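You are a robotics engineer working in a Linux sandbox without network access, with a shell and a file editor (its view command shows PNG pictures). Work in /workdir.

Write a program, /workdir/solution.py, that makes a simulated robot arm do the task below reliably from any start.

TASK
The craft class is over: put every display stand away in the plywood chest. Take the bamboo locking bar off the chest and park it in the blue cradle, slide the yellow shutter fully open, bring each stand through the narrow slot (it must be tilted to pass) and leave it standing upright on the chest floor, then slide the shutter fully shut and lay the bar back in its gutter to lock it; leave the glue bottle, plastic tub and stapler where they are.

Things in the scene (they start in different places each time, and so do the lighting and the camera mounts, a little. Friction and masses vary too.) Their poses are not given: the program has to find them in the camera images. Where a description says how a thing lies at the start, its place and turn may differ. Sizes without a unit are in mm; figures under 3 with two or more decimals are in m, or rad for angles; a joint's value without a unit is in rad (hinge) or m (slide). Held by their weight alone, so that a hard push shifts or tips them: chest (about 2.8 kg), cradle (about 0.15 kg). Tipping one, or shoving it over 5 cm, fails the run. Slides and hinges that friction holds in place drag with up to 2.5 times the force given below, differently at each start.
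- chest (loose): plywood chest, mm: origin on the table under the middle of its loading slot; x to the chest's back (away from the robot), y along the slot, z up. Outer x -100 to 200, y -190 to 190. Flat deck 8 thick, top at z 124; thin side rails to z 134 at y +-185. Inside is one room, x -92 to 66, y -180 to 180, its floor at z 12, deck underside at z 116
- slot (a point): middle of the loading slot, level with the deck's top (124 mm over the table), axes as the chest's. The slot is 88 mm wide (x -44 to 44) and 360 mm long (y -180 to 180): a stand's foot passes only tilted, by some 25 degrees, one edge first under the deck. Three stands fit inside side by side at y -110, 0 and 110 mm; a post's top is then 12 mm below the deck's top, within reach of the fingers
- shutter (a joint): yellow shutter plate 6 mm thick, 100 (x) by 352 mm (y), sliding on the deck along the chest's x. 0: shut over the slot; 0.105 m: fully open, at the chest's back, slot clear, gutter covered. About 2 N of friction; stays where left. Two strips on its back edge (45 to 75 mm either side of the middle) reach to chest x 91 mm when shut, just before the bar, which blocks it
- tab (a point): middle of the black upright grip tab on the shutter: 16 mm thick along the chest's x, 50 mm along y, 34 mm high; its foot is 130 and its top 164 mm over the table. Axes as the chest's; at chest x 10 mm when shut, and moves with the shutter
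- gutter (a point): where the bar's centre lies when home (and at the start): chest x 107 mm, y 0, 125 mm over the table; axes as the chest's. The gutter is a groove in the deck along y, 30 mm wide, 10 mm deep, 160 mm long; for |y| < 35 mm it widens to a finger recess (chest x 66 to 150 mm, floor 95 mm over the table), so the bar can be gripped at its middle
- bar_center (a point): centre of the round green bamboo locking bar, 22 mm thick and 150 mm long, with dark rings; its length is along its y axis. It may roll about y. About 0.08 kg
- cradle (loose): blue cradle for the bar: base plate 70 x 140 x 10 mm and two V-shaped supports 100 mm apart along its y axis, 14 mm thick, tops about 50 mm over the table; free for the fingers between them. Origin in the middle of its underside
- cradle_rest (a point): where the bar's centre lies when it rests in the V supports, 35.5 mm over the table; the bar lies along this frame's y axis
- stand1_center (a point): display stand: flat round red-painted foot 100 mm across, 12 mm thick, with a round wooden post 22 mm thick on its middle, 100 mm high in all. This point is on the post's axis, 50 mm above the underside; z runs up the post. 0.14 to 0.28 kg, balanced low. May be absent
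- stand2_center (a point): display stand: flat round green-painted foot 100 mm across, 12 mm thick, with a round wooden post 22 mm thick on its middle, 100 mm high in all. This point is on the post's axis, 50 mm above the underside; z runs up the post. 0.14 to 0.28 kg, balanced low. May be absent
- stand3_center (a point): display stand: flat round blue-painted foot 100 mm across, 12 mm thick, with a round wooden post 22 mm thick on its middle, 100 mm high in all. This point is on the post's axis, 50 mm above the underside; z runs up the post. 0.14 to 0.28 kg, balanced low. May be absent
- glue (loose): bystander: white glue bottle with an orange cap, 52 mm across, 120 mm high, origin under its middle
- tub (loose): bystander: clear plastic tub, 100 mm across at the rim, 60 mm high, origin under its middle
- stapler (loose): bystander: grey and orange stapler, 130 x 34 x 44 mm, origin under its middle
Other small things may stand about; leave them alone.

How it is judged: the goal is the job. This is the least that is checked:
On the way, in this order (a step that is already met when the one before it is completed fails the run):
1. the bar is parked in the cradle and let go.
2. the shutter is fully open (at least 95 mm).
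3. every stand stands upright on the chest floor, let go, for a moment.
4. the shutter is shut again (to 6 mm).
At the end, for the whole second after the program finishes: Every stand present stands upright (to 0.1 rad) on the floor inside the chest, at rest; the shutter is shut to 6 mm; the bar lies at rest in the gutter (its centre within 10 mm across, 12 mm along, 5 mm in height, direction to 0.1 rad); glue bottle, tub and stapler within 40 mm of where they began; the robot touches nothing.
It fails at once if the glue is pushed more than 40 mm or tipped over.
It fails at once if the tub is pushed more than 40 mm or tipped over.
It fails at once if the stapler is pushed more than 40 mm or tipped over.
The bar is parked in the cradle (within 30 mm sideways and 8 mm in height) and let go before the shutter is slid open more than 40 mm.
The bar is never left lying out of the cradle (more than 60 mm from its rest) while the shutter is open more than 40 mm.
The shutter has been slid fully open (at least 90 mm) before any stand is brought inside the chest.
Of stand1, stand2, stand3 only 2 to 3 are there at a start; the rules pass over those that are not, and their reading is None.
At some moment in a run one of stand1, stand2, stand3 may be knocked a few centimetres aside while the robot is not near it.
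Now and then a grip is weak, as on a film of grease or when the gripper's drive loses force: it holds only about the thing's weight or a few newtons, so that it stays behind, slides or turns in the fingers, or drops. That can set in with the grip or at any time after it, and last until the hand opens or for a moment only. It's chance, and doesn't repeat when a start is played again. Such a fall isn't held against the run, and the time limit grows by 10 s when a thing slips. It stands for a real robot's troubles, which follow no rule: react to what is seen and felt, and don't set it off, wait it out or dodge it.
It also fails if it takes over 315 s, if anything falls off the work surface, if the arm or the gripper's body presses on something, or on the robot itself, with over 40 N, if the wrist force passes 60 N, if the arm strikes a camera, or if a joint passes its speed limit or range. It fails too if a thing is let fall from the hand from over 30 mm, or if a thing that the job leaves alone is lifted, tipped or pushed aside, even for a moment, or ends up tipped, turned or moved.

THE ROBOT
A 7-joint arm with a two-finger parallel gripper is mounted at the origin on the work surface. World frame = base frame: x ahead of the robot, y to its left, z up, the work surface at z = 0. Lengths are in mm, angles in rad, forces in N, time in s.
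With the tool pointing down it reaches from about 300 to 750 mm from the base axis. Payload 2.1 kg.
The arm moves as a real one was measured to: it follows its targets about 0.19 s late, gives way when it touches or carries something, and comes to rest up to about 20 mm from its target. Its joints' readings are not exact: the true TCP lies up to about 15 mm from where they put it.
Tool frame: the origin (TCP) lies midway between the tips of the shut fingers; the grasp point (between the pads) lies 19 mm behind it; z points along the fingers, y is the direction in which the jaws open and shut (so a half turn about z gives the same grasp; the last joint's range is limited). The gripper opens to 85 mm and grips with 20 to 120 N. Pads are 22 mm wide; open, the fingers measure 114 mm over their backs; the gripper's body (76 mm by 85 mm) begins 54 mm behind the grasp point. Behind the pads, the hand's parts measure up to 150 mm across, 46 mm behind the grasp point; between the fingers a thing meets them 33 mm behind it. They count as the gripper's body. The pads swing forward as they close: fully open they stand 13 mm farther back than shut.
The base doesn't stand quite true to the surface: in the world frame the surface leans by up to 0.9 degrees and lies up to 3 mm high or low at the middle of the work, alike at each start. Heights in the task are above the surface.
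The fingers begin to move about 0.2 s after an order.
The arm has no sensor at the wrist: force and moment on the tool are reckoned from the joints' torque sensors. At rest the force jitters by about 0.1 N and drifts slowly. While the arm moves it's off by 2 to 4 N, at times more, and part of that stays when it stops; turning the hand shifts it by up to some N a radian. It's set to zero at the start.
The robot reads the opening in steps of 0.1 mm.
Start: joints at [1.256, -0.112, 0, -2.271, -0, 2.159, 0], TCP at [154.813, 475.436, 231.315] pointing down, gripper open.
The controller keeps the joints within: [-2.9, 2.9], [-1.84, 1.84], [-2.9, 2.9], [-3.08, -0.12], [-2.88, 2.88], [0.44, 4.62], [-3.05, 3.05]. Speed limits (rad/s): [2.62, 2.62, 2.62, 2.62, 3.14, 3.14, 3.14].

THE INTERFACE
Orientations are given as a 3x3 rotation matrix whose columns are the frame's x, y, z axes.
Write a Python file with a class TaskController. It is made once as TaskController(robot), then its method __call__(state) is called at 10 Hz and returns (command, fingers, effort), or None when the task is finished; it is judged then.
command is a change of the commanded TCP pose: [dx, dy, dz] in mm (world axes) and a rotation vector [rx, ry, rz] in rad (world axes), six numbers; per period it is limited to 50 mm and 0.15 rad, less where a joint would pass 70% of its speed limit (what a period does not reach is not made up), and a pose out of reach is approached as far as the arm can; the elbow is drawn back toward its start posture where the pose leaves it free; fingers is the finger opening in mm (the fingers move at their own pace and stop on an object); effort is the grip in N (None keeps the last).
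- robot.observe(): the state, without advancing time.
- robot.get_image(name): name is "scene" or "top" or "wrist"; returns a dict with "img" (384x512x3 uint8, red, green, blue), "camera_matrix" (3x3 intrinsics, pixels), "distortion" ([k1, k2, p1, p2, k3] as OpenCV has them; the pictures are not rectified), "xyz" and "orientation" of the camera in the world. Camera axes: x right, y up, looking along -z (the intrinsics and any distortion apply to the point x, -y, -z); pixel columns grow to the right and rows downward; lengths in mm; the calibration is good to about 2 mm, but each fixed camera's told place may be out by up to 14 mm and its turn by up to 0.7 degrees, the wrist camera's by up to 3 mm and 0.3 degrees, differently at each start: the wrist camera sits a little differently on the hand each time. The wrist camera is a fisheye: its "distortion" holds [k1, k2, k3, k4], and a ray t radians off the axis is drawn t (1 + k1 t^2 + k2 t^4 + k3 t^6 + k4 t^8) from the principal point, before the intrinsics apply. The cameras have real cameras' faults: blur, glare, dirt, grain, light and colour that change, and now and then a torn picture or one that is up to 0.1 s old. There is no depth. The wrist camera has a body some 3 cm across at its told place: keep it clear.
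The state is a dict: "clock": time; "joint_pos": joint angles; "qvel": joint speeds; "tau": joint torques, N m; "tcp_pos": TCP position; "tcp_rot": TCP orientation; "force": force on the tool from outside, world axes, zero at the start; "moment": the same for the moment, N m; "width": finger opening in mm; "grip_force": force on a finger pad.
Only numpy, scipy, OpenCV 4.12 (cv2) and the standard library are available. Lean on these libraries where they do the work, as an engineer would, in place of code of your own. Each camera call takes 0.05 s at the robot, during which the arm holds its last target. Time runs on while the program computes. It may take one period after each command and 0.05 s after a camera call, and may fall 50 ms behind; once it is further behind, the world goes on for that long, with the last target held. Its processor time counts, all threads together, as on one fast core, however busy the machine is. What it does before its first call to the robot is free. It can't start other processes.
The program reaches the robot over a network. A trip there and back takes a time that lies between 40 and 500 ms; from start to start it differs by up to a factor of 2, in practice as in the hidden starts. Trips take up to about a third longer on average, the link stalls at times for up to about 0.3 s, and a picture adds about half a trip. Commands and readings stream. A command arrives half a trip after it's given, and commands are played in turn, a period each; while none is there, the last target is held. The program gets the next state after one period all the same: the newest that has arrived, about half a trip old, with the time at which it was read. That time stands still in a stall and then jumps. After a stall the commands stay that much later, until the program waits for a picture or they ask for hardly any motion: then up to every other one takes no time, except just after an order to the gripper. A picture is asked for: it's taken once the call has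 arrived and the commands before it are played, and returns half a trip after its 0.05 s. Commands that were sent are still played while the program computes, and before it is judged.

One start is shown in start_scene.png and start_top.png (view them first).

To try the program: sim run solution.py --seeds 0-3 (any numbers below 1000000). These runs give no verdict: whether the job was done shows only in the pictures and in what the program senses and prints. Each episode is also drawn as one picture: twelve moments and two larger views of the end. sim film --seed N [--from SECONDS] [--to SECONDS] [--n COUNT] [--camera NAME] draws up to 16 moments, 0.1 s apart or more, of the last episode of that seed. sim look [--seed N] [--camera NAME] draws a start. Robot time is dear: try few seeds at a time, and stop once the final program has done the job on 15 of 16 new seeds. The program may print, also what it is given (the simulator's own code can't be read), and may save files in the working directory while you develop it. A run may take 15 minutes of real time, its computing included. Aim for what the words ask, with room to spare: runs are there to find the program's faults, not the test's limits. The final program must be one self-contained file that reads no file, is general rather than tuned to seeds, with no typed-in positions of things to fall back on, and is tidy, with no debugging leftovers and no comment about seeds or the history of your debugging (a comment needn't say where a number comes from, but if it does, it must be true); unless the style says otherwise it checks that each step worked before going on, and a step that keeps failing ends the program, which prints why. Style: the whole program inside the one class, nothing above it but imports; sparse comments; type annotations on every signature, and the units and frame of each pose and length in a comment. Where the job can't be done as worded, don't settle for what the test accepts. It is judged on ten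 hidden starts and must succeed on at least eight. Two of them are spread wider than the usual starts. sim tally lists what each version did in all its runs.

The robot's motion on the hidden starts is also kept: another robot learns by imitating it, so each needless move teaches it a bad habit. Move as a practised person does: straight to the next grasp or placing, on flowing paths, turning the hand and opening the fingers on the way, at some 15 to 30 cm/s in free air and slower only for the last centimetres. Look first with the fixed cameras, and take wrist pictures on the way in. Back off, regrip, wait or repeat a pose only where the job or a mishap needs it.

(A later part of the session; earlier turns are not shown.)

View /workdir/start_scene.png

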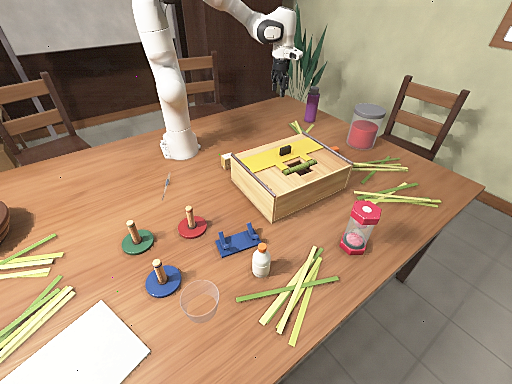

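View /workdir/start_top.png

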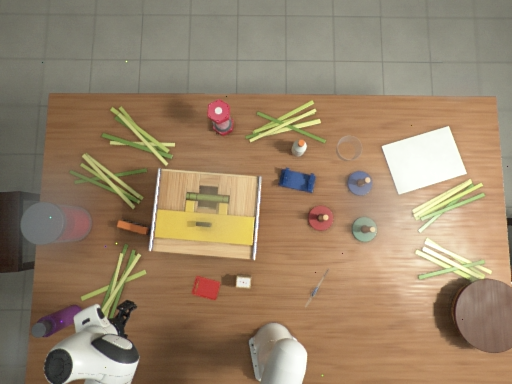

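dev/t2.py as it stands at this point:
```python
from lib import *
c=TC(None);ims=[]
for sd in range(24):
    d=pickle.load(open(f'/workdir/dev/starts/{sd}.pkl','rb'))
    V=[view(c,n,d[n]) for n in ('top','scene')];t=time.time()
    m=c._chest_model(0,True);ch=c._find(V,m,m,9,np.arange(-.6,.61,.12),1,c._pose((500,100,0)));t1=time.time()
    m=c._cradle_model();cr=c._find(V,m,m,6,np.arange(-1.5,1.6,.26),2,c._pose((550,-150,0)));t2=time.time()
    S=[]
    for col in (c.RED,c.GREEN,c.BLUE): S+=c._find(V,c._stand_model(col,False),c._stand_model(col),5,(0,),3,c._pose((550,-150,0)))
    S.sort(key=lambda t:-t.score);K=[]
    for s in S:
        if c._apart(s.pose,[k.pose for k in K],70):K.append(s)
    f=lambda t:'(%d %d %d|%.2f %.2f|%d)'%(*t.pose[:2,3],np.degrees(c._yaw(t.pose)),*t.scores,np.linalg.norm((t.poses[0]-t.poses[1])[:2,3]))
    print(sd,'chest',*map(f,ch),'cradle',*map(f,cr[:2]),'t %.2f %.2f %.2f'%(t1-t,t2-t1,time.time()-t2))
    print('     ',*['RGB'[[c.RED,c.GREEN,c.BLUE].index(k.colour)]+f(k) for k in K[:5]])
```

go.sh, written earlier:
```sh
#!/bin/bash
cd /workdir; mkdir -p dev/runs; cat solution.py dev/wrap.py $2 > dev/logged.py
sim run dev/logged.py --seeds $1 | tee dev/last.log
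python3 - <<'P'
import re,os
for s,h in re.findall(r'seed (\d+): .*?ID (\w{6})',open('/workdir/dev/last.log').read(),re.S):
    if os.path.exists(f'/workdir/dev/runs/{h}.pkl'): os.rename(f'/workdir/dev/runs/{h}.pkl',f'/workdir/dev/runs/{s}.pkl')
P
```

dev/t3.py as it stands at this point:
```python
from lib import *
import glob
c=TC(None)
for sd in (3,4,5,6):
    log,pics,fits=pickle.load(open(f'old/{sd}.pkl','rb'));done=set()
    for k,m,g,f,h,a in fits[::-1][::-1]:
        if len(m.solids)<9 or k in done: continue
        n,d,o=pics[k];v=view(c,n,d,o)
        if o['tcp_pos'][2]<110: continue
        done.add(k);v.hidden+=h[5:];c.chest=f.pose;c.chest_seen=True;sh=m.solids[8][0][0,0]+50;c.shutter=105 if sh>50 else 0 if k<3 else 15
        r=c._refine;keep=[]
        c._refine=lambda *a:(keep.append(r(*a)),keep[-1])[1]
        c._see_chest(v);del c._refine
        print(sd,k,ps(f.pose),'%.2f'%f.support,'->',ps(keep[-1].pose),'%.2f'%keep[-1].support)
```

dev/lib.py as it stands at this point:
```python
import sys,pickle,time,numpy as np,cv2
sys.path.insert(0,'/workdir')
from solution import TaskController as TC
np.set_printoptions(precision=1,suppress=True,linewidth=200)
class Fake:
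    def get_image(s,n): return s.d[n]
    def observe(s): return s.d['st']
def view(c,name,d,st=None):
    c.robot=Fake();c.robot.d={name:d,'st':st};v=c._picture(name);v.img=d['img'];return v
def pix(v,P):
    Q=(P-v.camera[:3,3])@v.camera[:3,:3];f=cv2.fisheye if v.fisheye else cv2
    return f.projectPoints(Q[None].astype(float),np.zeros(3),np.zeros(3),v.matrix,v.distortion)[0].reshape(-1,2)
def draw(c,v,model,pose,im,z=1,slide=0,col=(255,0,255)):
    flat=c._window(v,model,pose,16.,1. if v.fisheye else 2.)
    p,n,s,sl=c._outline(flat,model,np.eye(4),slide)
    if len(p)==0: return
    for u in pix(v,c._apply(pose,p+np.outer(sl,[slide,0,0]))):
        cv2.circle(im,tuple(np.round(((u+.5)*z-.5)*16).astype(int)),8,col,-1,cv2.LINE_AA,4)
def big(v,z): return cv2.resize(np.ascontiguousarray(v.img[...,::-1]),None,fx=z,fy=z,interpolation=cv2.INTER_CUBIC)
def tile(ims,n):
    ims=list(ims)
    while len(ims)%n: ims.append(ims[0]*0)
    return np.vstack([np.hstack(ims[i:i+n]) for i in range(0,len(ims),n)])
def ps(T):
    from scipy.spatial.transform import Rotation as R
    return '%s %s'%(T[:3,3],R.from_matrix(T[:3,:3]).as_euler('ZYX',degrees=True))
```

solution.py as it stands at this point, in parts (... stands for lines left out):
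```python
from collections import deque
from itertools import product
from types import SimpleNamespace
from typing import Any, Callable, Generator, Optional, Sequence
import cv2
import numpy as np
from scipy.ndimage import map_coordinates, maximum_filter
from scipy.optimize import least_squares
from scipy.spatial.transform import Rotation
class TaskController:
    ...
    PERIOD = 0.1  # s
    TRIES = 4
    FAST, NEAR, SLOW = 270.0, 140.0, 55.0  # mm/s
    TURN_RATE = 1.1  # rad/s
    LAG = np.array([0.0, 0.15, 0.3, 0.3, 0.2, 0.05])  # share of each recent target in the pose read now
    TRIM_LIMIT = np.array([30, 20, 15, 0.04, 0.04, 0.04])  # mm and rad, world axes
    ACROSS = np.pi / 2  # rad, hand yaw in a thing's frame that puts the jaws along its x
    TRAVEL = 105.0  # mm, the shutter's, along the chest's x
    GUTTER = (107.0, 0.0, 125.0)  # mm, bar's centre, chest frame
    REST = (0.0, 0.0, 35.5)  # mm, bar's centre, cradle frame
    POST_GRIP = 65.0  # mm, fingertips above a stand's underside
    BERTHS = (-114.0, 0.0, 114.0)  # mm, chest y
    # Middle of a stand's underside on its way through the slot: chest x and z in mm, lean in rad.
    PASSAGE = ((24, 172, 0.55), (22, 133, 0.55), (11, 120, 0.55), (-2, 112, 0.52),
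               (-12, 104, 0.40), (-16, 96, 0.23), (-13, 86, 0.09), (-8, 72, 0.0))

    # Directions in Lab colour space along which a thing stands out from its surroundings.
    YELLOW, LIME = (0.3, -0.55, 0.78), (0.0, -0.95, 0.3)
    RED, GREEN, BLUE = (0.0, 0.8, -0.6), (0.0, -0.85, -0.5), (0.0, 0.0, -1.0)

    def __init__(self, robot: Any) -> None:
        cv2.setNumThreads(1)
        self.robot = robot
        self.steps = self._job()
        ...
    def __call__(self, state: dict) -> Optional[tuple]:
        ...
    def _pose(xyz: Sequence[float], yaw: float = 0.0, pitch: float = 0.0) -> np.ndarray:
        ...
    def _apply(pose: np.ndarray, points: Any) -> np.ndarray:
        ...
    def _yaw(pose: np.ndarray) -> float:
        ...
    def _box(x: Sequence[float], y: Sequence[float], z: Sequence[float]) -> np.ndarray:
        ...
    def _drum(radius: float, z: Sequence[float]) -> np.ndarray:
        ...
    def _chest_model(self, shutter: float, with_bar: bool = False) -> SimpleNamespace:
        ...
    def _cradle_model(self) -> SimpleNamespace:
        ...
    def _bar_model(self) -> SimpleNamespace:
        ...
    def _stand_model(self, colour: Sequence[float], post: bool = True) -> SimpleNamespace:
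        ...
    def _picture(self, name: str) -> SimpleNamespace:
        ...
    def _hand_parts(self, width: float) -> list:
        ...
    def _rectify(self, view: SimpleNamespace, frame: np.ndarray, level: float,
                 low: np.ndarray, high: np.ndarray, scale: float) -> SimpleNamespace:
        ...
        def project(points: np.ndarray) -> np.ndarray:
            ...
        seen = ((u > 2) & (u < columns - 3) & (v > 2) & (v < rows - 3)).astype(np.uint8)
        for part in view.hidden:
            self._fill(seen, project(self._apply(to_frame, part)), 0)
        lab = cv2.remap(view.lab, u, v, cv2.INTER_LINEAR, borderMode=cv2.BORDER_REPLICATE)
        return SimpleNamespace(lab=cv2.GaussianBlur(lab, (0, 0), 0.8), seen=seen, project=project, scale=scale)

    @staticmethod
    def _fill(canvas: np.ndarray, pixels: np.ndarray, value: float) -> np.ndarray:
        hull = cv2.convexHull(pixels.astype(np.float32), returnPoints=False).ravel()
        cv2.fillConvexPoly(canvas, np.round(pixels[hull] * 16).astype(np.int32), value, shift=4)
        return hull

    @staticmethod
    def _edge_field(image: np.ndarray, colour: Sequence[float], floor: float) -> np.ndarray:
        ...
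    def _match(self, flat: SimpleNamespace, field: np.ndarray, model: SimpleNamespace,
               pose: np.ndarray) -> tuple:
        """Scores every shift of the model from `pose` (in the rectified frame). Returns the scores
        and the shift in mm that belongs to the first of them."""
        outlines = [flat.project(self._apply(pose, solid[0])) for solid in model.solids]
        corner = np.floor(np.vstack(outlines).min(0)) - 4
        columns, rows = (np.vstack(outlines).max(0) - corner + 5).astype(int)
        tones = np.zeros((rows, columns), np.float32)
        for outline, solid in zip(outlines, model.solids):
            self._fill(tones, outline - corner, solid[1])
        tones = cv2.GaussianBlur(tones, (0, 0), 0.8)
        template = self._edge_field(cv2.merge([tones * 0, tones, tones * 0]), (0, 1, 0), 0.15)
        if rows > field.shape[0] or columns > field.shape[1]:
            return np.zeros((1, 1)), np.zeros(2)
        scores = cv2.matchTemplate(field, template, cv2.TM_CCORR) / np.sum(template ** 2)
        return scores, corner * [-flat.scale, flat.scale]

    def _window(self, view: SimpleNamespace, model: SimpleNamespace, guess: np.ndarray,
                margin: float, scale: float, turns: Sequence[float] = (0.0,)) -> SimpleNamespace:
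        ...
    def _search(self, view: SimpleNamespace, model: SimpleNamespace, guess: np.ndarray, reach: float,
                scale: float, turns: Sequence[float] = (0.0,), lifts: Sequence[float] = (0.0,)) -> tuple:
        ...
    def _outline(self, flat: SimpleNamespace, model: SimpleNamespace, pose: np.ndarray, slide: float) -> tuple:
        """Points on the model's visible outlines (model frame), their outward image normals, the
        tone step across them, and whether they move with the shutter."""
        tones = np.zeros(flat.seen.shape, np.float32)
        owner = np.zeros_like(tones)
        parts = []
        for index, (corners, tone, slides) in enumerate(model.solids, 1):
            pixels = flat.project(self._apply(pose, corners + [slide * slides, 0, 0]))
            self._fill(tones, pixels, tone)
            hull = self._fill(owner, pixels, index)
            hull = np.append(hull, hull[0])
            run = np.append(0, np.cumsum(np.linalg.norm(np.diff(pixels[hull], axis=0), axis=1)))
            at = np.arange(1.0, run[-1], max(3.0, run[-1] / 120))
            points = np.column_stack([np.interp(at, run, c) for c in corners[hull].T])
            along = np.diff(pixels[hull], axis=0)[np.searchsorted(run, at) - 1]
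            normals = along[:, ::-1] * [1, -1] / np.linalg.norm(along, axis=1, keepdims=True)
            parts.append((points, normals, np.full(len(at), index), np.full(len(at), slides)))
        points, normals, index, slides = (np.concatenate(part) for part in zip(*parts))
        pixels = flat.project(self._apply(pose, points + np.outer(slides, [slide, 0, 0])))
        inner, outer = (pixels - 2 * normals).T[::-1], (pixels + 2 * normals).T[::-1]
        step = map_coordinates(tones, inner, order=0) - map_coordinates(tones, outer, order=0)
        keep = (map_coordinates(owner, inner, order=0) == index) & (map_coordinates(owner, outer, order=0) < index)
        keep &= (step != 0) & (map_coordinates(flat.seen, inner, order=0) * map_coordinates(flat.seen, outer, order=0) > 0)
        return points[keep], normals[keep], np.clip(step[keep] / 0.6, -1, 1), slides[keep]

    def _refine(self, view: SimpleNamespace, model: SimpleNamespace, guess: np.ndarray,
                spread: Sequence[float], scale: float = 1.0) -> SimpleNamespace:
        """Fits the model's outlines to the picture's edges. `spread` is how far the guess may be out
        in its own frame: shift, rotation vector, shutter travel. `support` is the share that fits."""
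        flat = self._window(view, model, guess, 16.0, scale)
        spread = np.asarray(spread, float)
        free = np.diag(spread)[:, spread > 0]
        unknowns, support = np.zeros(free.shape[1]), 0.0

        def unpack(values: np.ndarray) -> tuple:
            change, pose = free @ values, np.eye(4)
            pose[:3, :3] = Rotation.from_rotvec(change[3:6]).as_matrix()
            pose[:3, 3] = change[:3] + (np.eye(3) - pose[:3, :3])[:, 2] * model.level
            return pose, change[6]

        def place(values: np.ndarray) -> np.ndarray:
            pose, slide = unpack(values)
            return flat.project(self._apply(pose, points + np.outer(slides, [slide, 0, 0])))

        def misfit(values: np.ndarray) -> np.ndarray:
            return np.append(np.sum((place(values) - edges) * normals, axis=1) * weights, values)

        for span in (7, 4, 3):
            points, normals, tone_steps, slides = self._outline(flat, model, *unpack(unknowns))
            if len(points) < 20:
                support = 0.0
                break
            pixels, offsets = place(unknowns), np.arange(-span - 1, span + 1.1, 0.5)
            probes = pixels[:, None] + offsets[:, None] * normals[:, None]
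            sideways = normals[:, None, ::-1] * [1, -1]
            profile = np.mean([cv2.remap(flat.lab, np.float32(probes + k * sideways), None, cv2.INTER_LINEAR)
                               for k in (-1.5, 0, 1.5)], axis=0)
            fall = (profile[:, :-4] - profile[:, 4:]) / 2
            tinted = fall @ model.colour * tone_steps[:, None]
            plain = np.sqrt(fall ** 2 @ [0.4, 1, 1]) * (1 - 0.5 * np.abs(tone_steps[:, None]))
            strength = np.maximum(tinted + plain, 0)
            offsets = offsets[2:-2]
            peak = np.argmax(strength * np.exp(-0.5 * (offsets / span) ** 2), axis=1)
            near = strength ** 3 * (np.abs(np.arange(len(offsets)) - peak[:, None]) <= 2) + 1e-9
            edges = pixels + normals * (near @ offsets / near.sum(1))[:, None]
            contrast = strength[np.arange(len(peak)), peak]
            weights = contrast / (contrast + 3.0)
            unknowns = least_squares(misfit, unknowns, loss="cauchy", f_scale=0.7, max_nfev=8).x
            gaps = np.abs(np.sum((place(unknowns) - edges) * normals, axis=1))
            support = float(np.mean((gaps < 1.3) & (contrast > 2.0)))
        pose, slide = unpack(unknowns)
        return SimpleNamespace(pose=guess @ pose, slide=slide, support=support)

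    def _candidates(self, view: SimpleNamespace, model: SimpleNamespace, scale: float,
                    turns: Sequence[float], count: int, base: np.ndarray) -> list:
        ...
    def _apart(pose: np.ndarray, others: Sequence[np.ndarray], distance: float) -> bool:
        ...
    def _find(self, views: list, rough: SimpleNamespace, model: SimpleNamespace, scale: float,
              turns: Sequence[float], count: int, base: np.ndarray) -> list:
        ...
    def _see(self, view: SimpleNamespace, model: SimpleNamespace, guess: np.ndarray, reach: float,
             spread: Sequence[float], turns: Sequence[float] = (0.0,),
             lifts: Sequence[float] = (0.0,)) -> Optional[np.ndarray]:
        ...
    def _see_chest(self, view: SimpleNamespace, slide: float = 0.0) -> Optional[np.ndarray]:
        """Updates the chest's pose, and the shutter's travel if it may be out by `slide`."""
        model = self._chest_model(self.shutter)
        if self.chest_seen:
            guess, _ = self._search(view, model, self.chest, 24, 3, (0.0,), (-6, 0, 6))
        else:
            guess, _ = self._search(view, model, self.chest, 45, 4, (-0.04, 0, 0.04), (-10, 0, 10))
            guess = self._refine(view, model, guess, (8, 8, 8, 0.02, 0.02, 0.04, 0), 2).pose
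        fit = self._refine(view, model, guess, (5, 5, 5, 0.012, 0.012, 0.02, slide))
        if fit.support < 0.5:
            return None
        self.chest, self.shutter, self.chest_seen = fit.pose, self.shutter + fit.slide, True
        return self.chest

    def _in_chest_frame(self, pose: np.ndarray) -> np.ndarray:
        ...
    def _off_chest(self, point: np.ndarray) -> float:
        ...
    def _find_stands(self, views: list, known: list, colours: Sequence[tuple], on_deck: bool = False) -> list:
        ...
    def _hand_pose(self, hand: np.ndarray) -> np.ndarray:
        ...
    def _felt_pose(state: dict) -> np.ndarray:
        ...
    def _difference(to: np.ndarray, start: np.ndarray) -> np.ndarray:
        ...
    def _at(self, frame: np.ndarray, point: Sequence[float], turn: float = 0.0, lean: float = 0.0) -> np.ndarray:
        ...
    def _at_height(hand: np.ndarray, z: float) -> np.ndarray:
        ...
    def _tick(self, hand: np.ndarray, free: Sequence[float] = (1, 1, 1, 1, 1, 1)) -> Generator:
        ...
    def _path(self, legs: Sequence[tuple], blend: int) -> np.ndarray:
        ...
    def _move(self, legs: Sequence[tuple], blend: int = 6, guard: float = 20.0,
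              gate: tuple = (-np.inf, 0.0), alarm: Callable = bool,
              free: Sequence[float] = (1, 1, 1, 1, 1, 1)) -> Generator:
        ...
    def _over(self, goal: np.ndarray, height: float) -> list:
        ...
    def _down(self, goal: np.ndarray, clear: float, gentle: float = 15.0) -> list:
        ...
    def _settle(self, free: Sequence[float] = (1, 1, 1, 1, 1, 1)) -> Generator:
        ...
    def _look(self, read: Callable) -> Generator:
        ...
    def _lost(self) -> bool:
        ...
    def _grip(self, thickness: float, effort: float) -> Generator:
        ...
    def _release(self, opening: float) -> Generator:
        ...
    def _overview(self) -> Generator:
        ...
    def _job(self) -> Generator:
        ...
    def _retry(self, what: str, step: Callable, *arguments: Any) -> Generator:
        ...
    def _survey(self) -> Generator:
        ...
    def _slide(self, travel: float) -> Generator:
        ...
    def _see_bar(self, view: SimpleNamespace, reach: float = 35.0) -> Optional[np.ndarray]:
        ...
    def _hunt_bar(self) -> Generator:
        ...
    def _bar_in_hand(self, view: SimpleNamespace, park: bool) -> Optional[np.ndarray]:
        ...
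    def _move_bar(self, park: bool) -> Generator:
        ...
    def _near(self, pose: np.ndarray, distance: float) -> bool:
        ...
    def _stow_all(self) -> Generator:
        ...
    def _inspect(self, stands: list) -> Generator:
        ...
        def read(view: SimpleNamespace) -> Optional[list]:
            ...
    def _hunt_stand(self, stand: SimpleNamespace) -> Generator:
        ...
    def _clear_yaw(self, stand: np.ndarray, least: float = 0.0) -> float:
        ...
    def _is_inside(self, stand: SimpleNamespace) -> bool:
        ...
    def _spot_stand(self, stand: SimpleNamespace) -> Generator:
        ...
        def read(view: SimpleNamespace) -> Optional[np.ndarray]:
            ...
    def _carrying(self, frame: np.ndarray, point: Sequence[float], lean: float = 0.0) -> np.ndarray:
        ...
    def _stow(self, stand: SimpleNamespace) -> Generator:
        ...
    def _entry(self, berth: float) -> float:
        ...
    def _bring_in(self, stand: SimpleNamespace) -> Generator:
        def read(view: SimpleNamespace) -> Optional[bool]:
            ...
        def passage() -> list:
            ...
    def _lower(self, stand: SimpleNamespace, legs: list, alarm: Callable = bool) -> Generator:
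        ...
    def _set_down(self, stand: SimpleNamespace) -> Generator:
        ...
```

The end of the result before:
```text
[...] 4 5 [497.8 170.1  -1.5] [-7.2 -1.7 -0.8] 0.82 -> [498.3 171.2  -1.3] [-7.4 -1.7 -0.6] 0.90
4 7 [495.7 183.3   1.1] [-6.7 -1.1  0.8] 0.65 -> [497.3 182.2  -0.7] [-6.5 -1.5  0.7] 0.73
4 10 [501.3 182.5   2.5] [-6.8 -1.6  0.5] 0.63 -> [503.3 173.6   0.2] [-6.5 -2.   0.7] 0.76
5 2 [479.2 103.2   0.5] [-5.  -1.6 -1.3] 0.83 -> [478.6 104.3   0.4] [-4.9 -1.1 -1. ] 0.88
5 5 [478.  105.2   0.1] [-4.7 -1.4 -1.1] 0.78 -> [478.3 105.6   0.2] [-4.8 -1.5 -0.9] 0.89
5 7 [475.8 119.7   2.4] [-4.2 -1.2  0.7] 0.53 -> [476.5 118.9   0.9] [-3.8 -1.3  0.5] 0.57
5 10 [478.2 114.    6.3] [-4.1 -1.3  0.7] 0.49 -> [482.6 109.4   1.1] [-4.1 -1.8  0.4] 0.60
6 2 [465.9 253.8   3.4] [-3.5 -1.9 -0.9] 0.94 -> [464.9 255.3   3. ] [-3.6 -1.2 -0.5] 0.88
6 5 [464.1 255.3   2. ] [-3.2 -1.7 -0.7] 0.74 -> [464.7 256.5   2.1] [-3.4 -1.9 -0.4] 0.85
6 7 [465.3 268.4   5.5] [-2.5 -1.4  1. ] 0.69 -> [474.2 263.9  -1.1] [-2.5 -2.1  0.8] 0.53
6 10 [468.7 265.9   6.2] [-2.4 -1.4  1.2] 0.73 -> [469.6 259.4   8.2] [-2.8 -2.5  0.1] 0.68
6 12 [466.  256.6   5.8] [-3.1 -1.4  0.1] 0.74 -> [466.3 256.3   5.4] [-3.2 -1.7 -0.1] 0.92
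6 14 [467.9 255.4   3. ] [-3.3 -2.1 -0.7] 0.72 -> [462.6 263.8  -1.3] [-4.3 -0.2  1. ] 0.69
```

```bash
cd /workdir/dev; sed -i 's/(-5,-5,-5)//' lib.py; cat > t4.py <<'E'
from lib import *
c=TC(None);ims=[]
for sd,k in ((6,7),(6,10),(3,13),(5,7)):
    log,pics,fits=pickle.load(open(f'old/{sd}.pkl','rb'))
    _,m,g,f,h,a=[x for x in fits if x[0]==k][-1]
    n,d,o=pics[k];v=view(c,n,d,o);v.hidden+=h[5:];c.chest=f.pose;c.chest_seen=True;c.shutter=105
    c._see_chest(v);im=big(v,2.4);draw(c,v,c._chest_model(105),c.chest,im,2.4);ims.append(im[100:700,50:1150])
cv2.imwrite('w.png',tile(ims,2))
E
sed -i 's/astype(int)),8,col/astype(int)),16,col/' lib.py; python3 t4.py
```

View /workdir/dev/w.png

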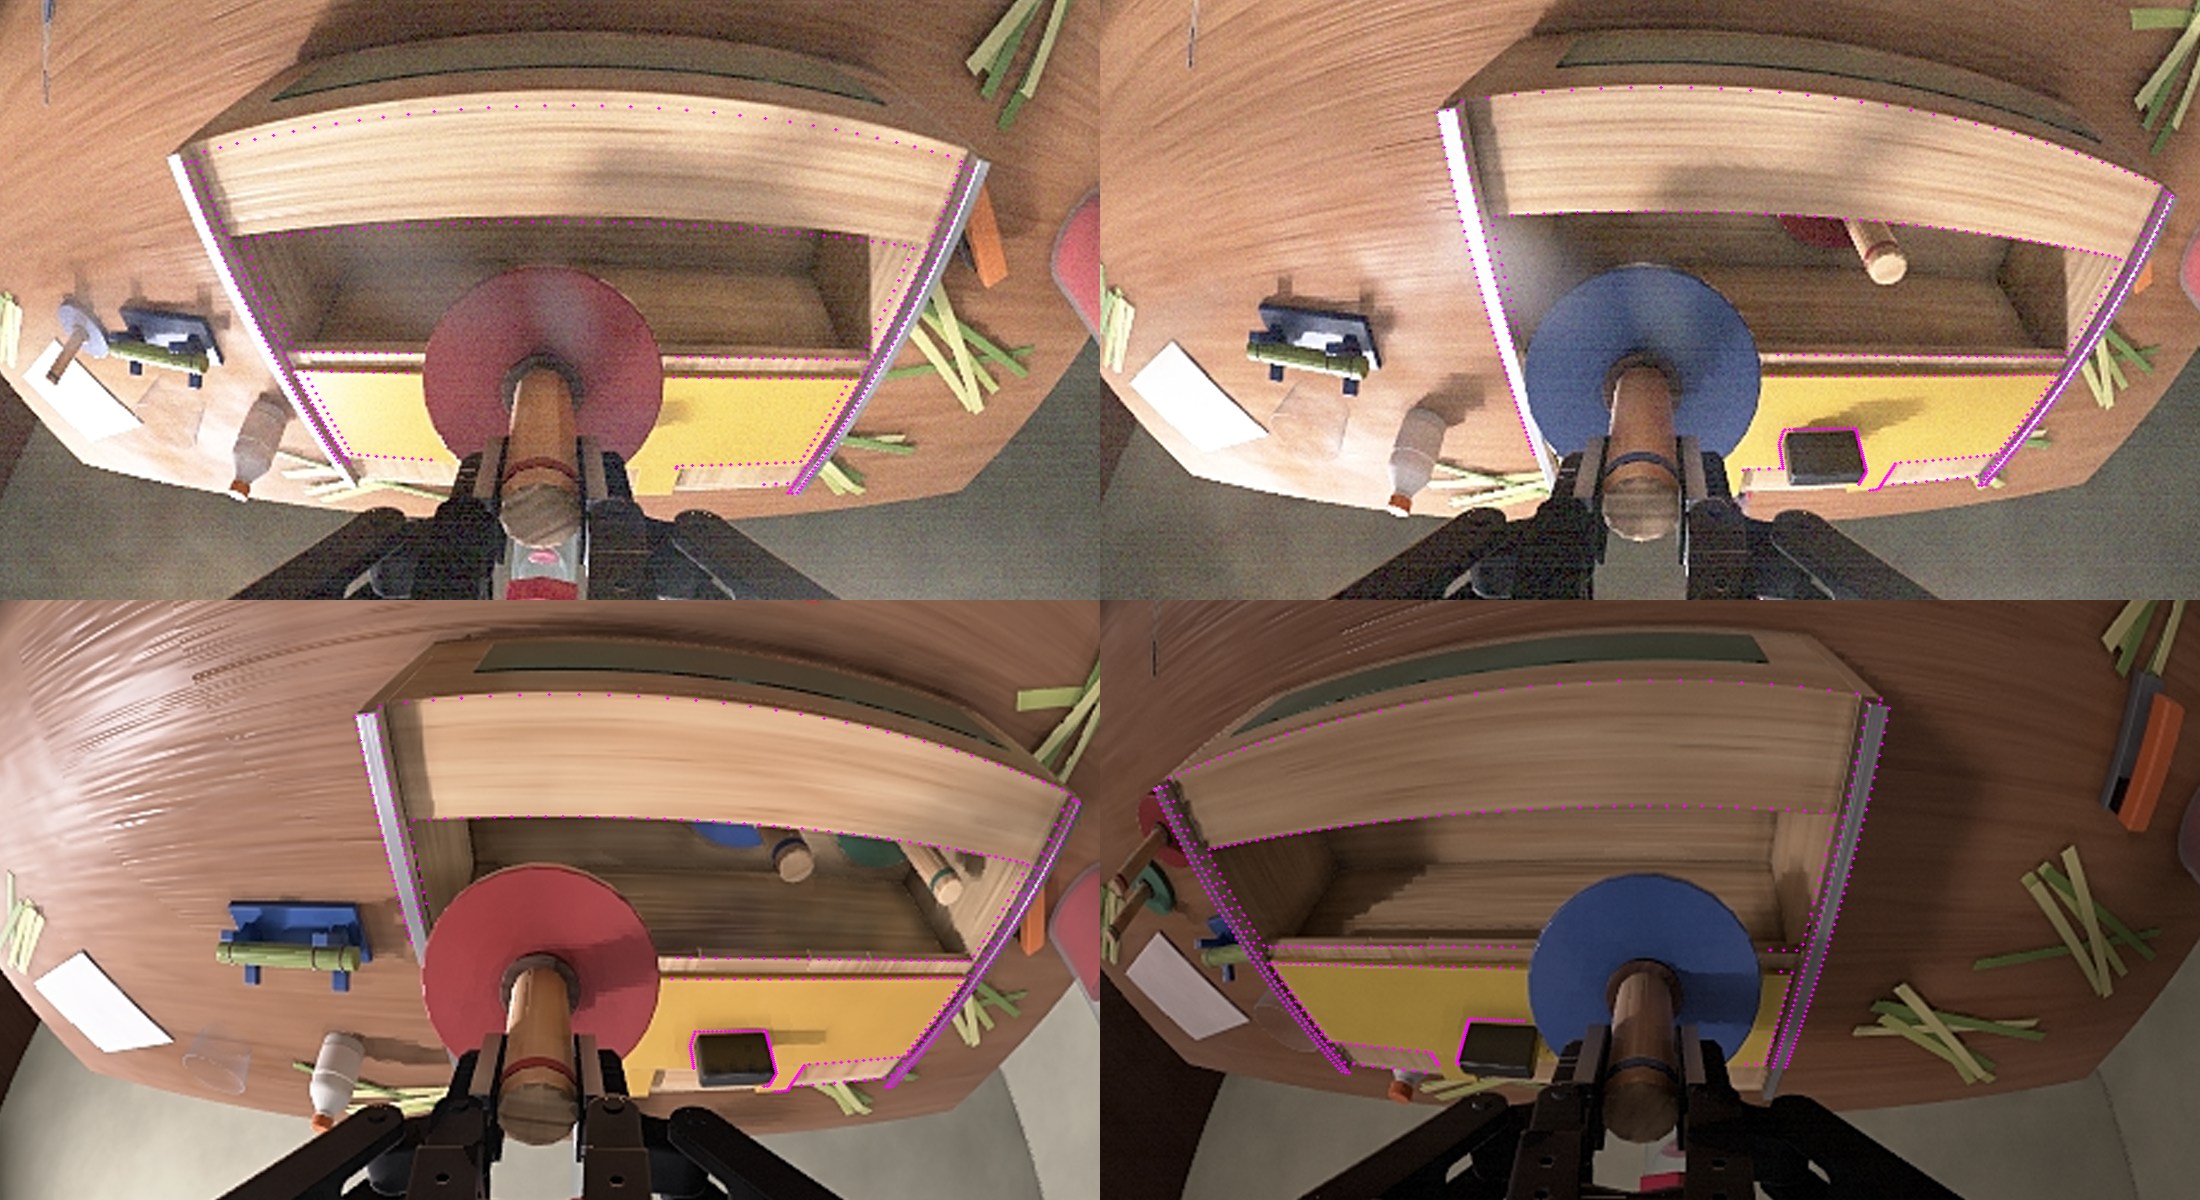

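```bash
cd /workdir; python3 - <<'E'
s=open('solution.py').read()
def rep(a,b):
    global s
    assert s.count(a)==1,a
    s=s.replace(a,b)
a=s.index('    # Models:');b=s.index('    # Vision')
s=s[:a]+'''    # Models: convex solids in the thing's own frame, far ones first. A solid has its corners, its Lab
    # colour less the table's, and its kind: "fixed", "sliding" with the shutter, or "blank" if its
    # outline does not show. A model's main outline lies at z = level.

    def _chest_model(self, shutter: float, with_bar: bool = False) -> SimpleNamespace:
        box, x, sides = self._box, shutter, (-1, 1)
        deck, shade, steel, yellow, black = (17, -11, 6), (-25, -13, -7), (28, -17, -22), (20, -14, 38), (-40, -17, -20)
        solids = [(box((-100, 200), (-180, 180), (124,)), deck, "fixed"),
                  (box((-44, 44), (-180, 180), (124,)), shade, "fixed"),
                  (box((66, 150), (-35, 35), (124,)), shade, "fixed"),
                  (box((92, 122), (-80, 80), (124,)), shade, "fixed")]
        solids += [(box((-100, 200), (s * 177, s * 188), (124, 131)), (-10, -11, -3), "blank") for s in sides]
        solids += [(box((x + 50, x + 91), (s * 45, s * 75), (130,)), yellow, "sliding") for s in sides]
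        solids.append((box((x - 50, x + 50), (-176, 176), (130,)), yellow, "sliding"))
        solids += [(box((-100, 200), (s * 181, s * 190), (134,)), steel, "fixed") for s in sides]
        solids.append((box((x + 2, x + 18), (-25, 25), (130, 164)), black, "sliding"))
        if with_bar:
            solids.append((self._bar_model().solids[0][0] + self.GUTTER, (10, -35, 15), "fixed"))
        return SimpleNamespace(solids=solids, colour=self.YELLOW, level=128.0)

    def _cradle_model(self) -> SimpleNamespace:
        arm = self._box((-9, 43), (-7, 7), (-9, 0))
        shapes = [self._box((-35, 35), (-70, 70), (0, 10))]
        shapes += [self._apply(self._pose((0, y, 20), yaw, -np.pi / 4), arm) for y in (-50, 50) for yaw in (0, np.pi)]
        solids = [(shape, np.multiply(40, self.BLUE), "fixed") for shape in shapes]
        return SimpleNamespace(solids=solids, colour=self.BLUE, level=10.0)

    def _bar_model(self) -> SimpleNamespace:
        solids = [(self._drum(11, (-75, 75))[:, [0, 2, 1]], np.multiply(40, self.LIME), "fixed")]
        return SimpleNamespace(solids=solids, colour=self.LIME, level=0.0)

    def _stand_model(self, colour: Sequence[float], post: bool = True) -> SimpleNamespace:
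        solids = [(self._drum(50, (0, 12)), np.multiply(40, colour), "fixed")]
        if post:
            solids += [(self._drum(14.5, (12, 16)), (0, 0, 0), "fixed"), (self._drum(11, (16, 100)), (0, 0, 0), "fixed")]
        return SimpleNamespace(solids=solids, colour=colour, level=12.0)

'''+s[b:]
rep("pixels: np.ndarray, value: float)","pixels: np.ndarray, value: Any)")
rep("tones = np.zeros((rows, columns), np.float32)","tones = np.zeros((rows, columns, 3), np.float32)")
rep('''        tones = cv2.GaussianBlur(tones, (0, 0), 0.8)
        template = self._edge_field(cv2.merge([tones * 0, tones, tones * 0]), (0, 1, 0), 0.15)''','''        template = self._edge_field(cv2.GaussianBlur(tones, (0, 0), 0.8), model.colour, 6.0)''')
a=s.index('        """Points on the model');b=s.index('    def _refine')
s=s[:a]+'''        """Points on the model's visible outlines (model frame), their outward image normals, the
        direction of the colour step across them, and whether they move with the shutter."""
        owner = np.zeros(flat.seen.shape, np.uint8)
        parts = []
        for index, (corners, _, kind) in enumerate(model.solids, 1):
            pixels = flat.project(self._apply(pose, corners + [slide * (kind == "sliding"), 0, 0]))
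            hull = self._fill(owner, pixels, index)
            hull = np.append(hull, hull[0])
            along = np.diff(pixels[hull], axis=0)
            run = np.append(0, np.cumsum(np.linalg.norm(along, axis=1)))
            at = np.arange(1.0, run[-1] * (kind != "blank"), max(3.0, run[-1] / 120))
            points = np.column_stack([np.interp(at, run, c) for c in corners[hull].T])
            along = along[np.searchsorted(run, at) - 1]
            normals = along[:, ::-1] * [1, -1] / np.linalg.norm(along, axis=1, keepdims=True)
            parts.append((points, normals, np.full(len(at), index), np.full(len(at), kind == "sliding")))
        points, normals, index, slides = (np.concatenate(part) for part in zip(*parts))
        pixels = flat.project(self._apply(pose, points + np.outer(slides, [slide, 0, 0])))
        sides = [(pixels + k * normals).T[::-1] for k in (-2, 2)]
        inner, outer = (map_coordinates(owner, side, order=0) for side in sides)
        tones = np.array([(0, 0, 0)] + [solid[1] for solid in model.solids], float)
        steps = tones[inner] - tones[outer]
        keep = (inner == index) & (outer < index) & steps.any(1)
        keep &= np.all([map_coordinates(flat.seen, side, order=0) for side in sides], axis=0)
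        steps = steps[keep] / np.linalg.norm(steps[keep], axis=1, keepdims=True)
        return points[keep], normals[keep], steps, slides[keep]

'''+s[b:]
rep('''            tinted = fall @ model.colour * tone_steps[:, None]
            plain = np.sqrt(fall ** 2 @ [0.4, 1, 1]) * (1 - 0.5 * np.abs(tone_steps[:, None]))
            strength = np.maximum(tinted + plain, 0)
''','''            strength = np.maximum(np.sum(fall * steps[:, None], axis=2) + 0.5 * np.sqrt(fall ** 2 @ [0.4, 1, 1]), 0)
''')
rep("tone_steps, slides","steps, slides")
rep("YELLOW, LIME = (0.3, -0.55, 0.78)","YELLOW, LIME = (0.2, -0.35, 0.9)")
rep("self._search(view, model, self.chest, 24, 3, (0.0,), (-6, 0, 6))","self._search(view, model, self.chest, 24, 3, (0.0,), (-6, 0, 6))\n            guess = self._refine(view, model, guess, (6, 6, 6, 0.015, 0.015, 0.02, slide), 2).pose")
open('solution.py','w').write(s)
E
cd dev; python3 t3.py; python3 t4.py
```

```text
3 2 [406.6 264.7   1.6] [-0.6 -2.  -0.9] 0.95 -> [406.  266.4   1.7] [-0.7 -1.4 -0.4] 0.89
3 5 [404.9 266.1   0.9] [-0.4 -1.6 -0.5] 0.78 -> [405.4 267.1   1.3] [-0.6 -1.8 -0.3] 0.95
3 7 [403.3 277.8   1.4] [-0.1 -1.8  1. ] 0.66 -> [401.  275.1   2. ] [ 0.2 -1.4  0.3] 0.94
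3 10 [401.6 274.5   8.3] [ 0.3 -1.3  1.1] 0.73 -> [402.8 274.6   7.2] [ 0.2 -1.5  0.9] 0.97
3 13 [408.5 274.    4.8] [ 0.3 -1.1  1. ] 0.60 -> [407.6 268.2   8. ] [-0.2 -1.7  0.2] 0.78
3 15 [408.4 267.4   4. ] [-0.6 -1.7 -0.3] 0.82 -> [408.3 267.6   4.2] [-0.5 -1.6 -0.1] 0.95
3 17 [409.9 266.8   1.3] [-0.6 -1.8 -0.8] 0.81 -> [409.7 268.2   1.6] [-0.8 -1.4 -0.4] 0.92
4 2 [499.1 168.   -0.4] [-7.4 -2.3 -1.1] 0.90 -> [498.6 169.9  -0.4] [-7.5 -1.4 -0.6] 0.89
4 5 [497.8 170.1  -1.5] [-7.2 -1.7 -0.8] 0.82 -> [498.2 171.   -1.4] [-7.3 -1.7 -0.6] 0.94
4 7 [495.7 183.3   1.1] [-6.7 -1.1  0.8] 0.65 -> [497.8 182.2  -1.2] [-6.6 -1.6  0.4] 0.87
4 10 [501.3 182.5   2.5] [-6.8 -1.6  0.5] 0.63 -> [499.1 178.6   4.3] [-6.5 -1.6  0.6] 0.96
5 2 [479.2 103.2   0.5] [-5.  -1.6 -1.3] 0.83 -> [478.6 104.2   0.5] [-4.9 -1.1 -1. ] 0.85
5 5 [478.  105.2   0.1] [-4.7 -1.4 -1.1] 0.78 -> [478.2 105.5   0.2] [-4.8 -1.5 -0.9] 0.94
5 7 [475.8 119.7   2.4] [-4.2 -1.2  0.7] 0.53 -> [476.6 118.8   0.7] [-3.9 -1.4  0.4] 0.81
5 10 [478.2 114.    6.3] [-4.1 -1.3  0.7] 0.49 -> [479.3 114.1   5.1] [-4.1 -1.6  0.5] 0.95
6 2 [465.9 253.8   3.4] [-3.5 -1.9 -0.9] 0.94 -> [465.1 255.5   3.3] [-3.6 -1.2 -0.4] 0.89
6 5 [464.1 255.3   2. ] [-3.2 -1.7 -0.7] 0.74 -> [464.8 256.7   2.2] [-3.4 -1.9 -0.3] 0.95
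6 7 [465.3 268.4   5.5] [-2.5 -1.4  1. ] 0.69 -> [463.3 264.2   7.6] [-2.6 -1.5  0.7] 0.98
6 10 [468.7 265.9   6.2] [-2.4 -1.4  1.2] 0.73 -> [466.8 260.2  10. ] [-3.  -1.8 -0. ] 0.71
6 12 [466.  256.6   5.8] [-3.1 -1.4  0.1] 0.74 -> [466.4 256.1   5.2] [-3.2 -1.8 -0.2] 0.93
6 14 [467.9 255.4   3. ] [-3.3 -2.1 -0.7] 0.72 -> [467.8 257.1   3.2] [-3.5 -1.5 -0.3] 0.93
```

View /workdir/dev/w.png

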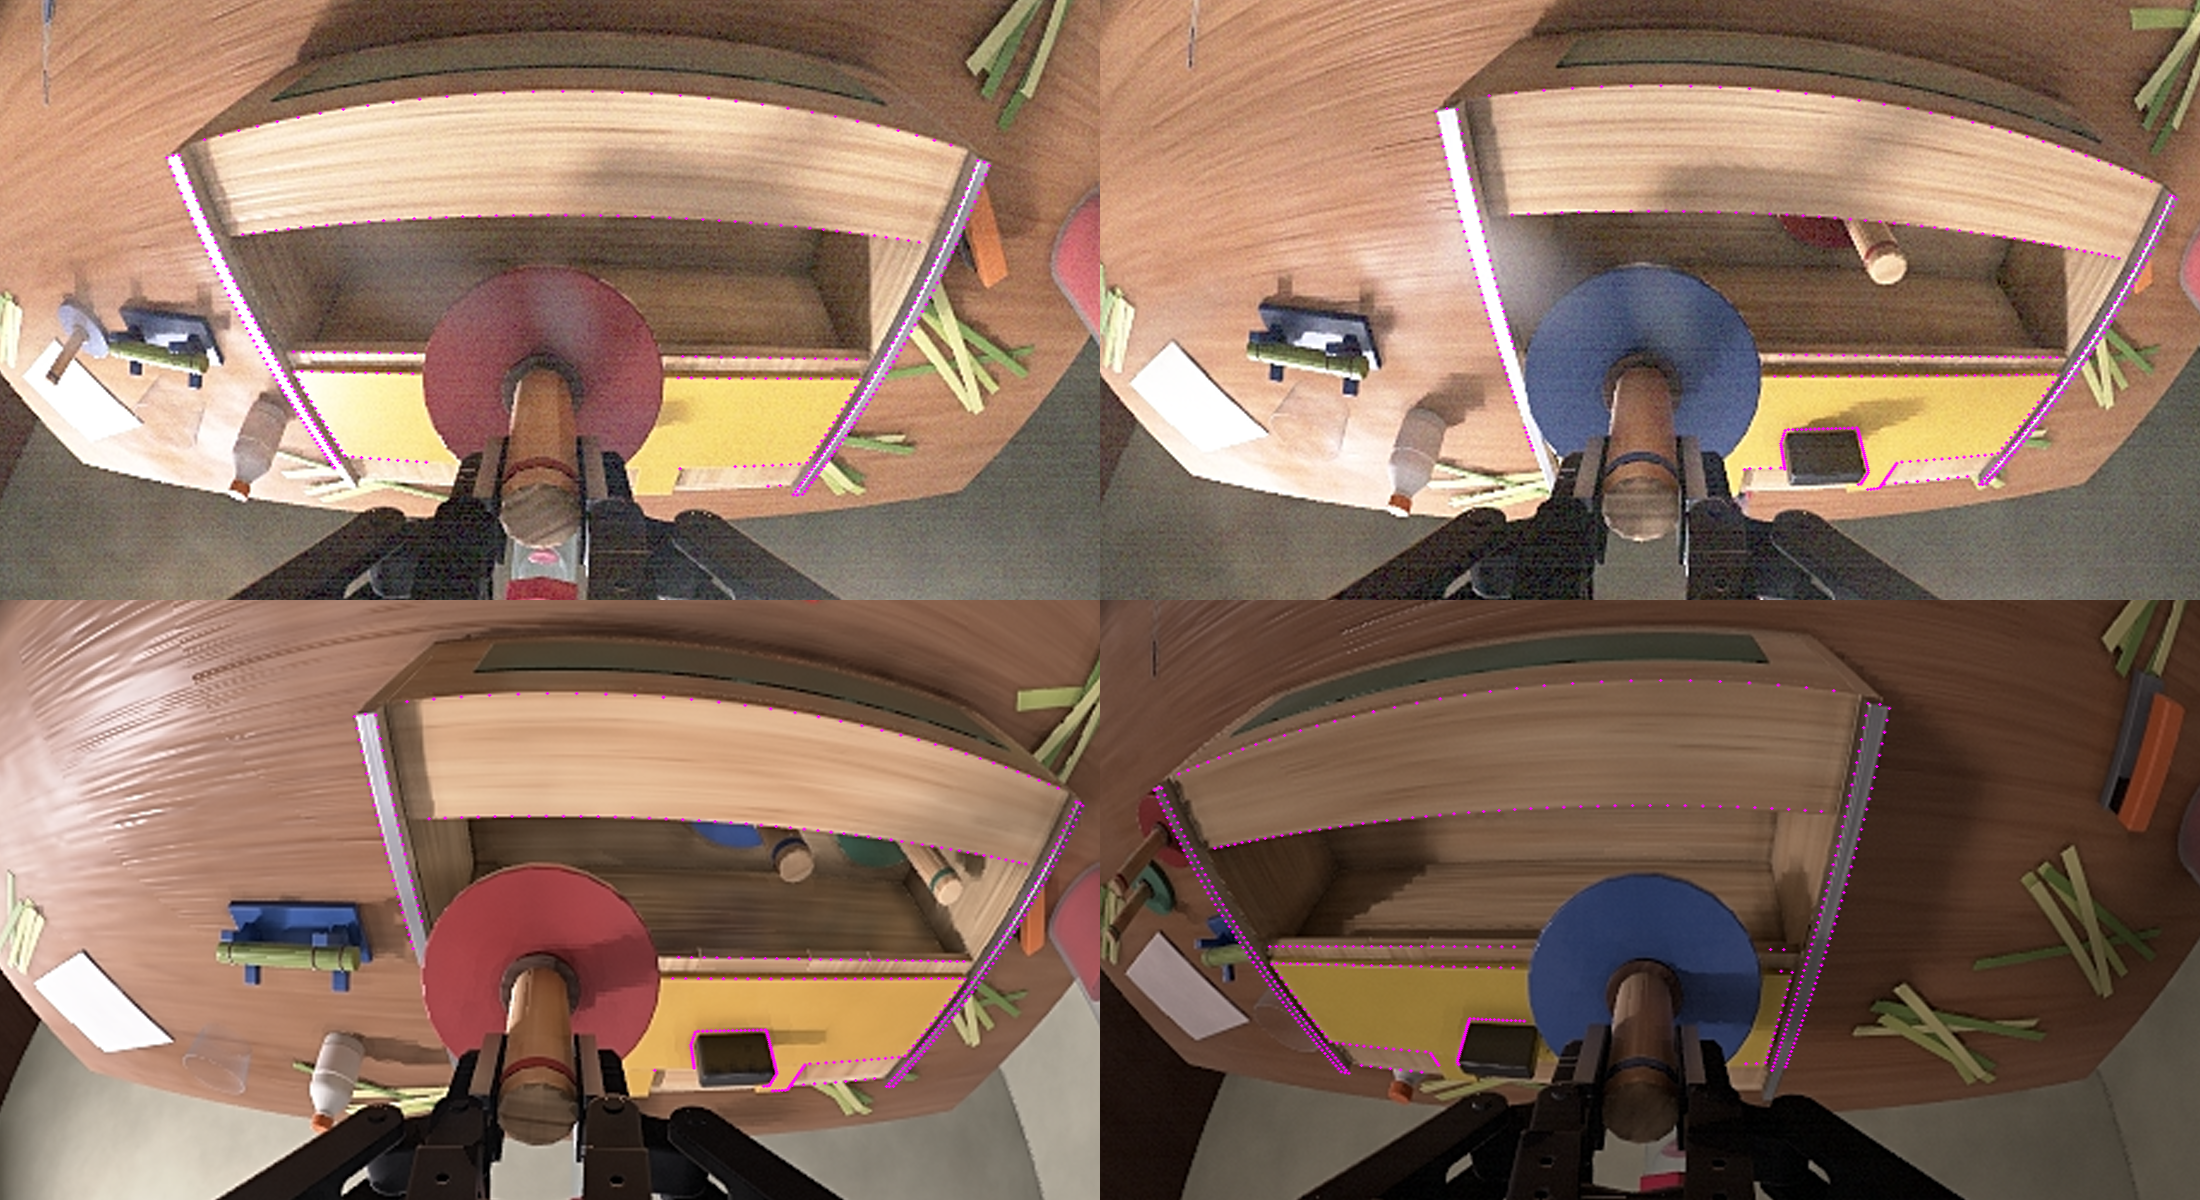

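```bash
cd /workdir/dev; cat > t2.py <<'E'
from lib import *
for sd in range(24):
    c=TC(None);d=pickle.load(open(f'/workdir/dev/starts/{sd}.pkl','rb'));c.robot=Fake();c.robot.d=d
    r=c._find;keep=[];c._find=lambda *a:(keep.append(r(*a)),keep[-1])[1];c._tick=lambda *a:iter(());c.hand=None
    t=time.time()
    try: next(c._survey())
    except StopIteration as e: print(sd,e.value,'chest',c.chest[:2,3],'%.0f'%np.degrees(c._yaw(c.chest)),'%.2f %.2f'%(keep[0][0].clearest,keep[0][0].score),'cradle %.2f'%keep[1][0].clearest,['%.2f'%s.clearest for s in c.stands],'%.1fs'%(time.time()-t))
E
OMP_NUM_THREADS=1 python3 t2.py; cd ..; time dev/go.sh 0-3
```

```text
0  chest [419.9 238.1] -7 1.21 1.03 cradle 1.25 ['1.25', '1.20'] 2.6s
1  chest [507.5 243.3] 7 1.29 1.10 cradle 1.26 ['1.27', '1.16'] 2.7s
2  chest [549.  154.6] -7 1.10 1.00 cradle 1.21 ['1.19', '1.18', '1.10'] 2.4s
3  chest [396.7 253.4] -0 1.21 1.07 cradle 1.26 ['1.24', '1.25', '1.15'] 2.2s
4  chest [471.  178.6] -7 1.20 1.14 cradle 1.20 ['1.28', '1.21', '1.20'] 2.4s
5  chest [464.  107.1] -3 1.20 0.99 cradle 1.24 ['1.26', '1.14', '1.12'] 2.4s
6  chest [448.9 249.6] -0 1.01 0.97 cradle 1.20 ['1.19', '0.96'] 2.6s
7  chest [511.7 231.9] -0 1.05 1.02 cradle 1.25 ['1.25', '1.24'] 2.2s
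8  chest [482.4 233. ] 3 1.10 0.97 cradle 1.23 ['1.21', '1.19'] 2.4s
9  chest [461.1 213.6] 3 0.97 0.94 cradle 1.17 ['1.17', '1.10', '0.98'] 3.3s
10  chest [530.5 171.4] -7 1.21 1.09 cradle 1.22 ['1.25', '1.24'] 2.0s
11  chest [364.6 273.3] -7 1.03 1.00 cradle 1.16 ['1.26', '1.21', '1.07'] 2.6s
12  chest [486.6 191. ] -7 1.19 0.98 cradle 1.25 ['1.24', '1.22', '1.20'] 2.4s
13  chest [542.4 233.6] -3 0.99 0.91 cradle 1.15 ['1.16', '1.06'] 2.4s
14  chest [458.   96.8] 7 1.16 1.04 cradle 1.22 ['1.27', '1.17', '1.12'] 2.4s
15  chest [451.  231.7] -7 1.22 1.14 cradle 1.25 ['1.26', '1.22', '1.22'] 2.8s
16  chest [555.1 152.7] -0 1.10 1.00 cradle 1.18 ['1.23', '1.17', '0.99'] 2.9s
17  chest [411.8 134.2] -0 1.19 1.11 cradle 1.22 ['1.20', '1.23', '1.21'] 2.8s
18  chest [445.3 155.7] -7 0.98 0.96 cradle 1.25 ['1.26', '1.16'] 2.3s
19  chest [527.7 176.3] -7 1.24 1.09 cradle 1.25 ['1.22', '1.15', '1.10'] 2.4s
20  chest [405.8 172. ] -0 1.28 1.14 cradle 1.23 ['1.18', '1.20'] 2.0s
21  chest [555.4 177.2] -7 1.25 1.11 cradle 1.24 ['1.24', '1.26', '0.85'] 2.2s
22  chest [434.3 219.8] 3 1.11 1.05 cradle 1.22 ['1.26', '1.24', '1.19'] 2.3s
23  chest [509.5 167.5] -7 1.26 1.10 cradle 1.24 ['1.20', '1.12'] 2.4s
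seed 0: ran (95.54 s, 4.42 s of it while the program computed)
  peaks (forces smoothed over 0.04 s; joint_speed as a share of its limit): {'wrist_N': 9.5, 'joint_speed': 0.48}
  printed:
    bar off [ -0.9 -27.2  -0.6] 0.001 -0.002
    11.9 s, trying to park the bar in the cradle: the bar is not in its seat
    17.2 s, trying to park the bar in the cradle: the grip went weak
    22.5 s, trying to park the bar in the cradle: the grip went weak
    bar off [-1.5  0.8 -3.6] 0.01 -0.005
    held [  1.4   0.  -66.1] [  2.1   0.1 -67.9]
    held [  0.9   0.  -68.9] [  1.9   0.5 -69.2]
    inside [array([  -9.5, -112.4,    5.6]), array([-9.9,  5.3, 11.2])] 2
    bar off [ 1.7 -2.4 -5.6] 0.002 0.066
    86.2 s, trying to lay the bar in its gutter: the bar is not in its seat
    bar off [ 0.8 -1.2 -4.4] 0.006 0.049
    ID 95a402
seed 1: ran (72.99 s, 3.52 s of it while the program computed)
  peaks (forces smoothed over 0.04 s; joint_speed as a share of its limit): {'wrist_N': 8.94, 'joint_speed': 0.39}
  printed:
    bar off [-0.1  3.2 -1.3] 0.015 0.001
    26.8 s, trying to stow a stand: the grip went weak
    held [  1.2   0.  -69.5] [  2.5  -2.7 -68.8]
    held [ -1.8   0.  -68.2] [  0.4  -2.6 -68.1]
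    inside [array([  -5.6, -111.6,    7.7]), array([-40.7,  68.1,   7.8])] 2
    bar off [ 2.4 -2.  -4. ] 0.002 0.044
    ID 9f92a7
seed 2: ran (80.53 s, 3.78 s of it while the program computed)
  peaks (forces smoothed over 0.04 s; joint_speed as a share of its limit): {'wrist_N': 9.65, 'joint_speed': 0.41}
  printed:
    bar off [ 0.   2.  -3.6] 0.011 0.001
    held [  3.3   0.  -67.9] [  3.3   1.7 -67.2]
    held [ -3.6   0.  -67.3] [ -2.1   0.7 -65.1]
    held [ -2.2   0.  -67.6] [  0.5  -0.8 -66.6]
    inside [array([-8.5,  6.8,  8.9]), array([-29.6, 132.6,   6.7])] 3
    bar off [ 3.6 -2.4 -4.7] 0.005 0.051
    ID 1728e8
seed 3: ran (81.18 s, 2.97 s of it while the program computed)
  peaks (forces smoothed over 0.04 s; joint_speed as a share of its limit): {'wrist_N': 32.72, 'joint_speed': 0.43}
  printed:
    bar off [-0.4  1.6 -1.5] 0.022 0.001
    held [ -1.2   0.  -66.4] [ -0.1  -0.8 -65.2]
    38.2 s, trying to stow a stand: the grip went weak
    held [  2.    0.  -67.4] [  1.5  -0.1 -67. ]
    held [ -1.6   0.  -67.9] [  0.7  -1.6 -64.9]
    inside [array([  -7.5, -109. ,    6.5]), array([-42.3,  61.7,  11. ]), array([ -9.5, 128.2,  13.8])] 3
    66.7 s, trying to get every stand into the chest: two feet overlap
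    75.0 s, trying to stow a stand: the way was blocked
    76.6 s, trying to stow a stand: the way was blocked
    78.2 s, trying to stow a stand: the way was blocked
    79.8 s, trying to stow a stand: the way was blocked
    Stopped at 79.8 s: could not stow a stand
    ID 2013c2
seed 0 drawn, picture: /workdir/pics/film_34_0.png
seed 1 drawn, picture: /workdir/pics/film_34_1.png
seed 2 drawn, picture: /workdir/pics/film_34_2.png
seed 3 drawn, picture: /workdir/pics/film_34_3.png
4 run

real	1m45.975s
user	0m0.063s
sys	0m0.033s
```

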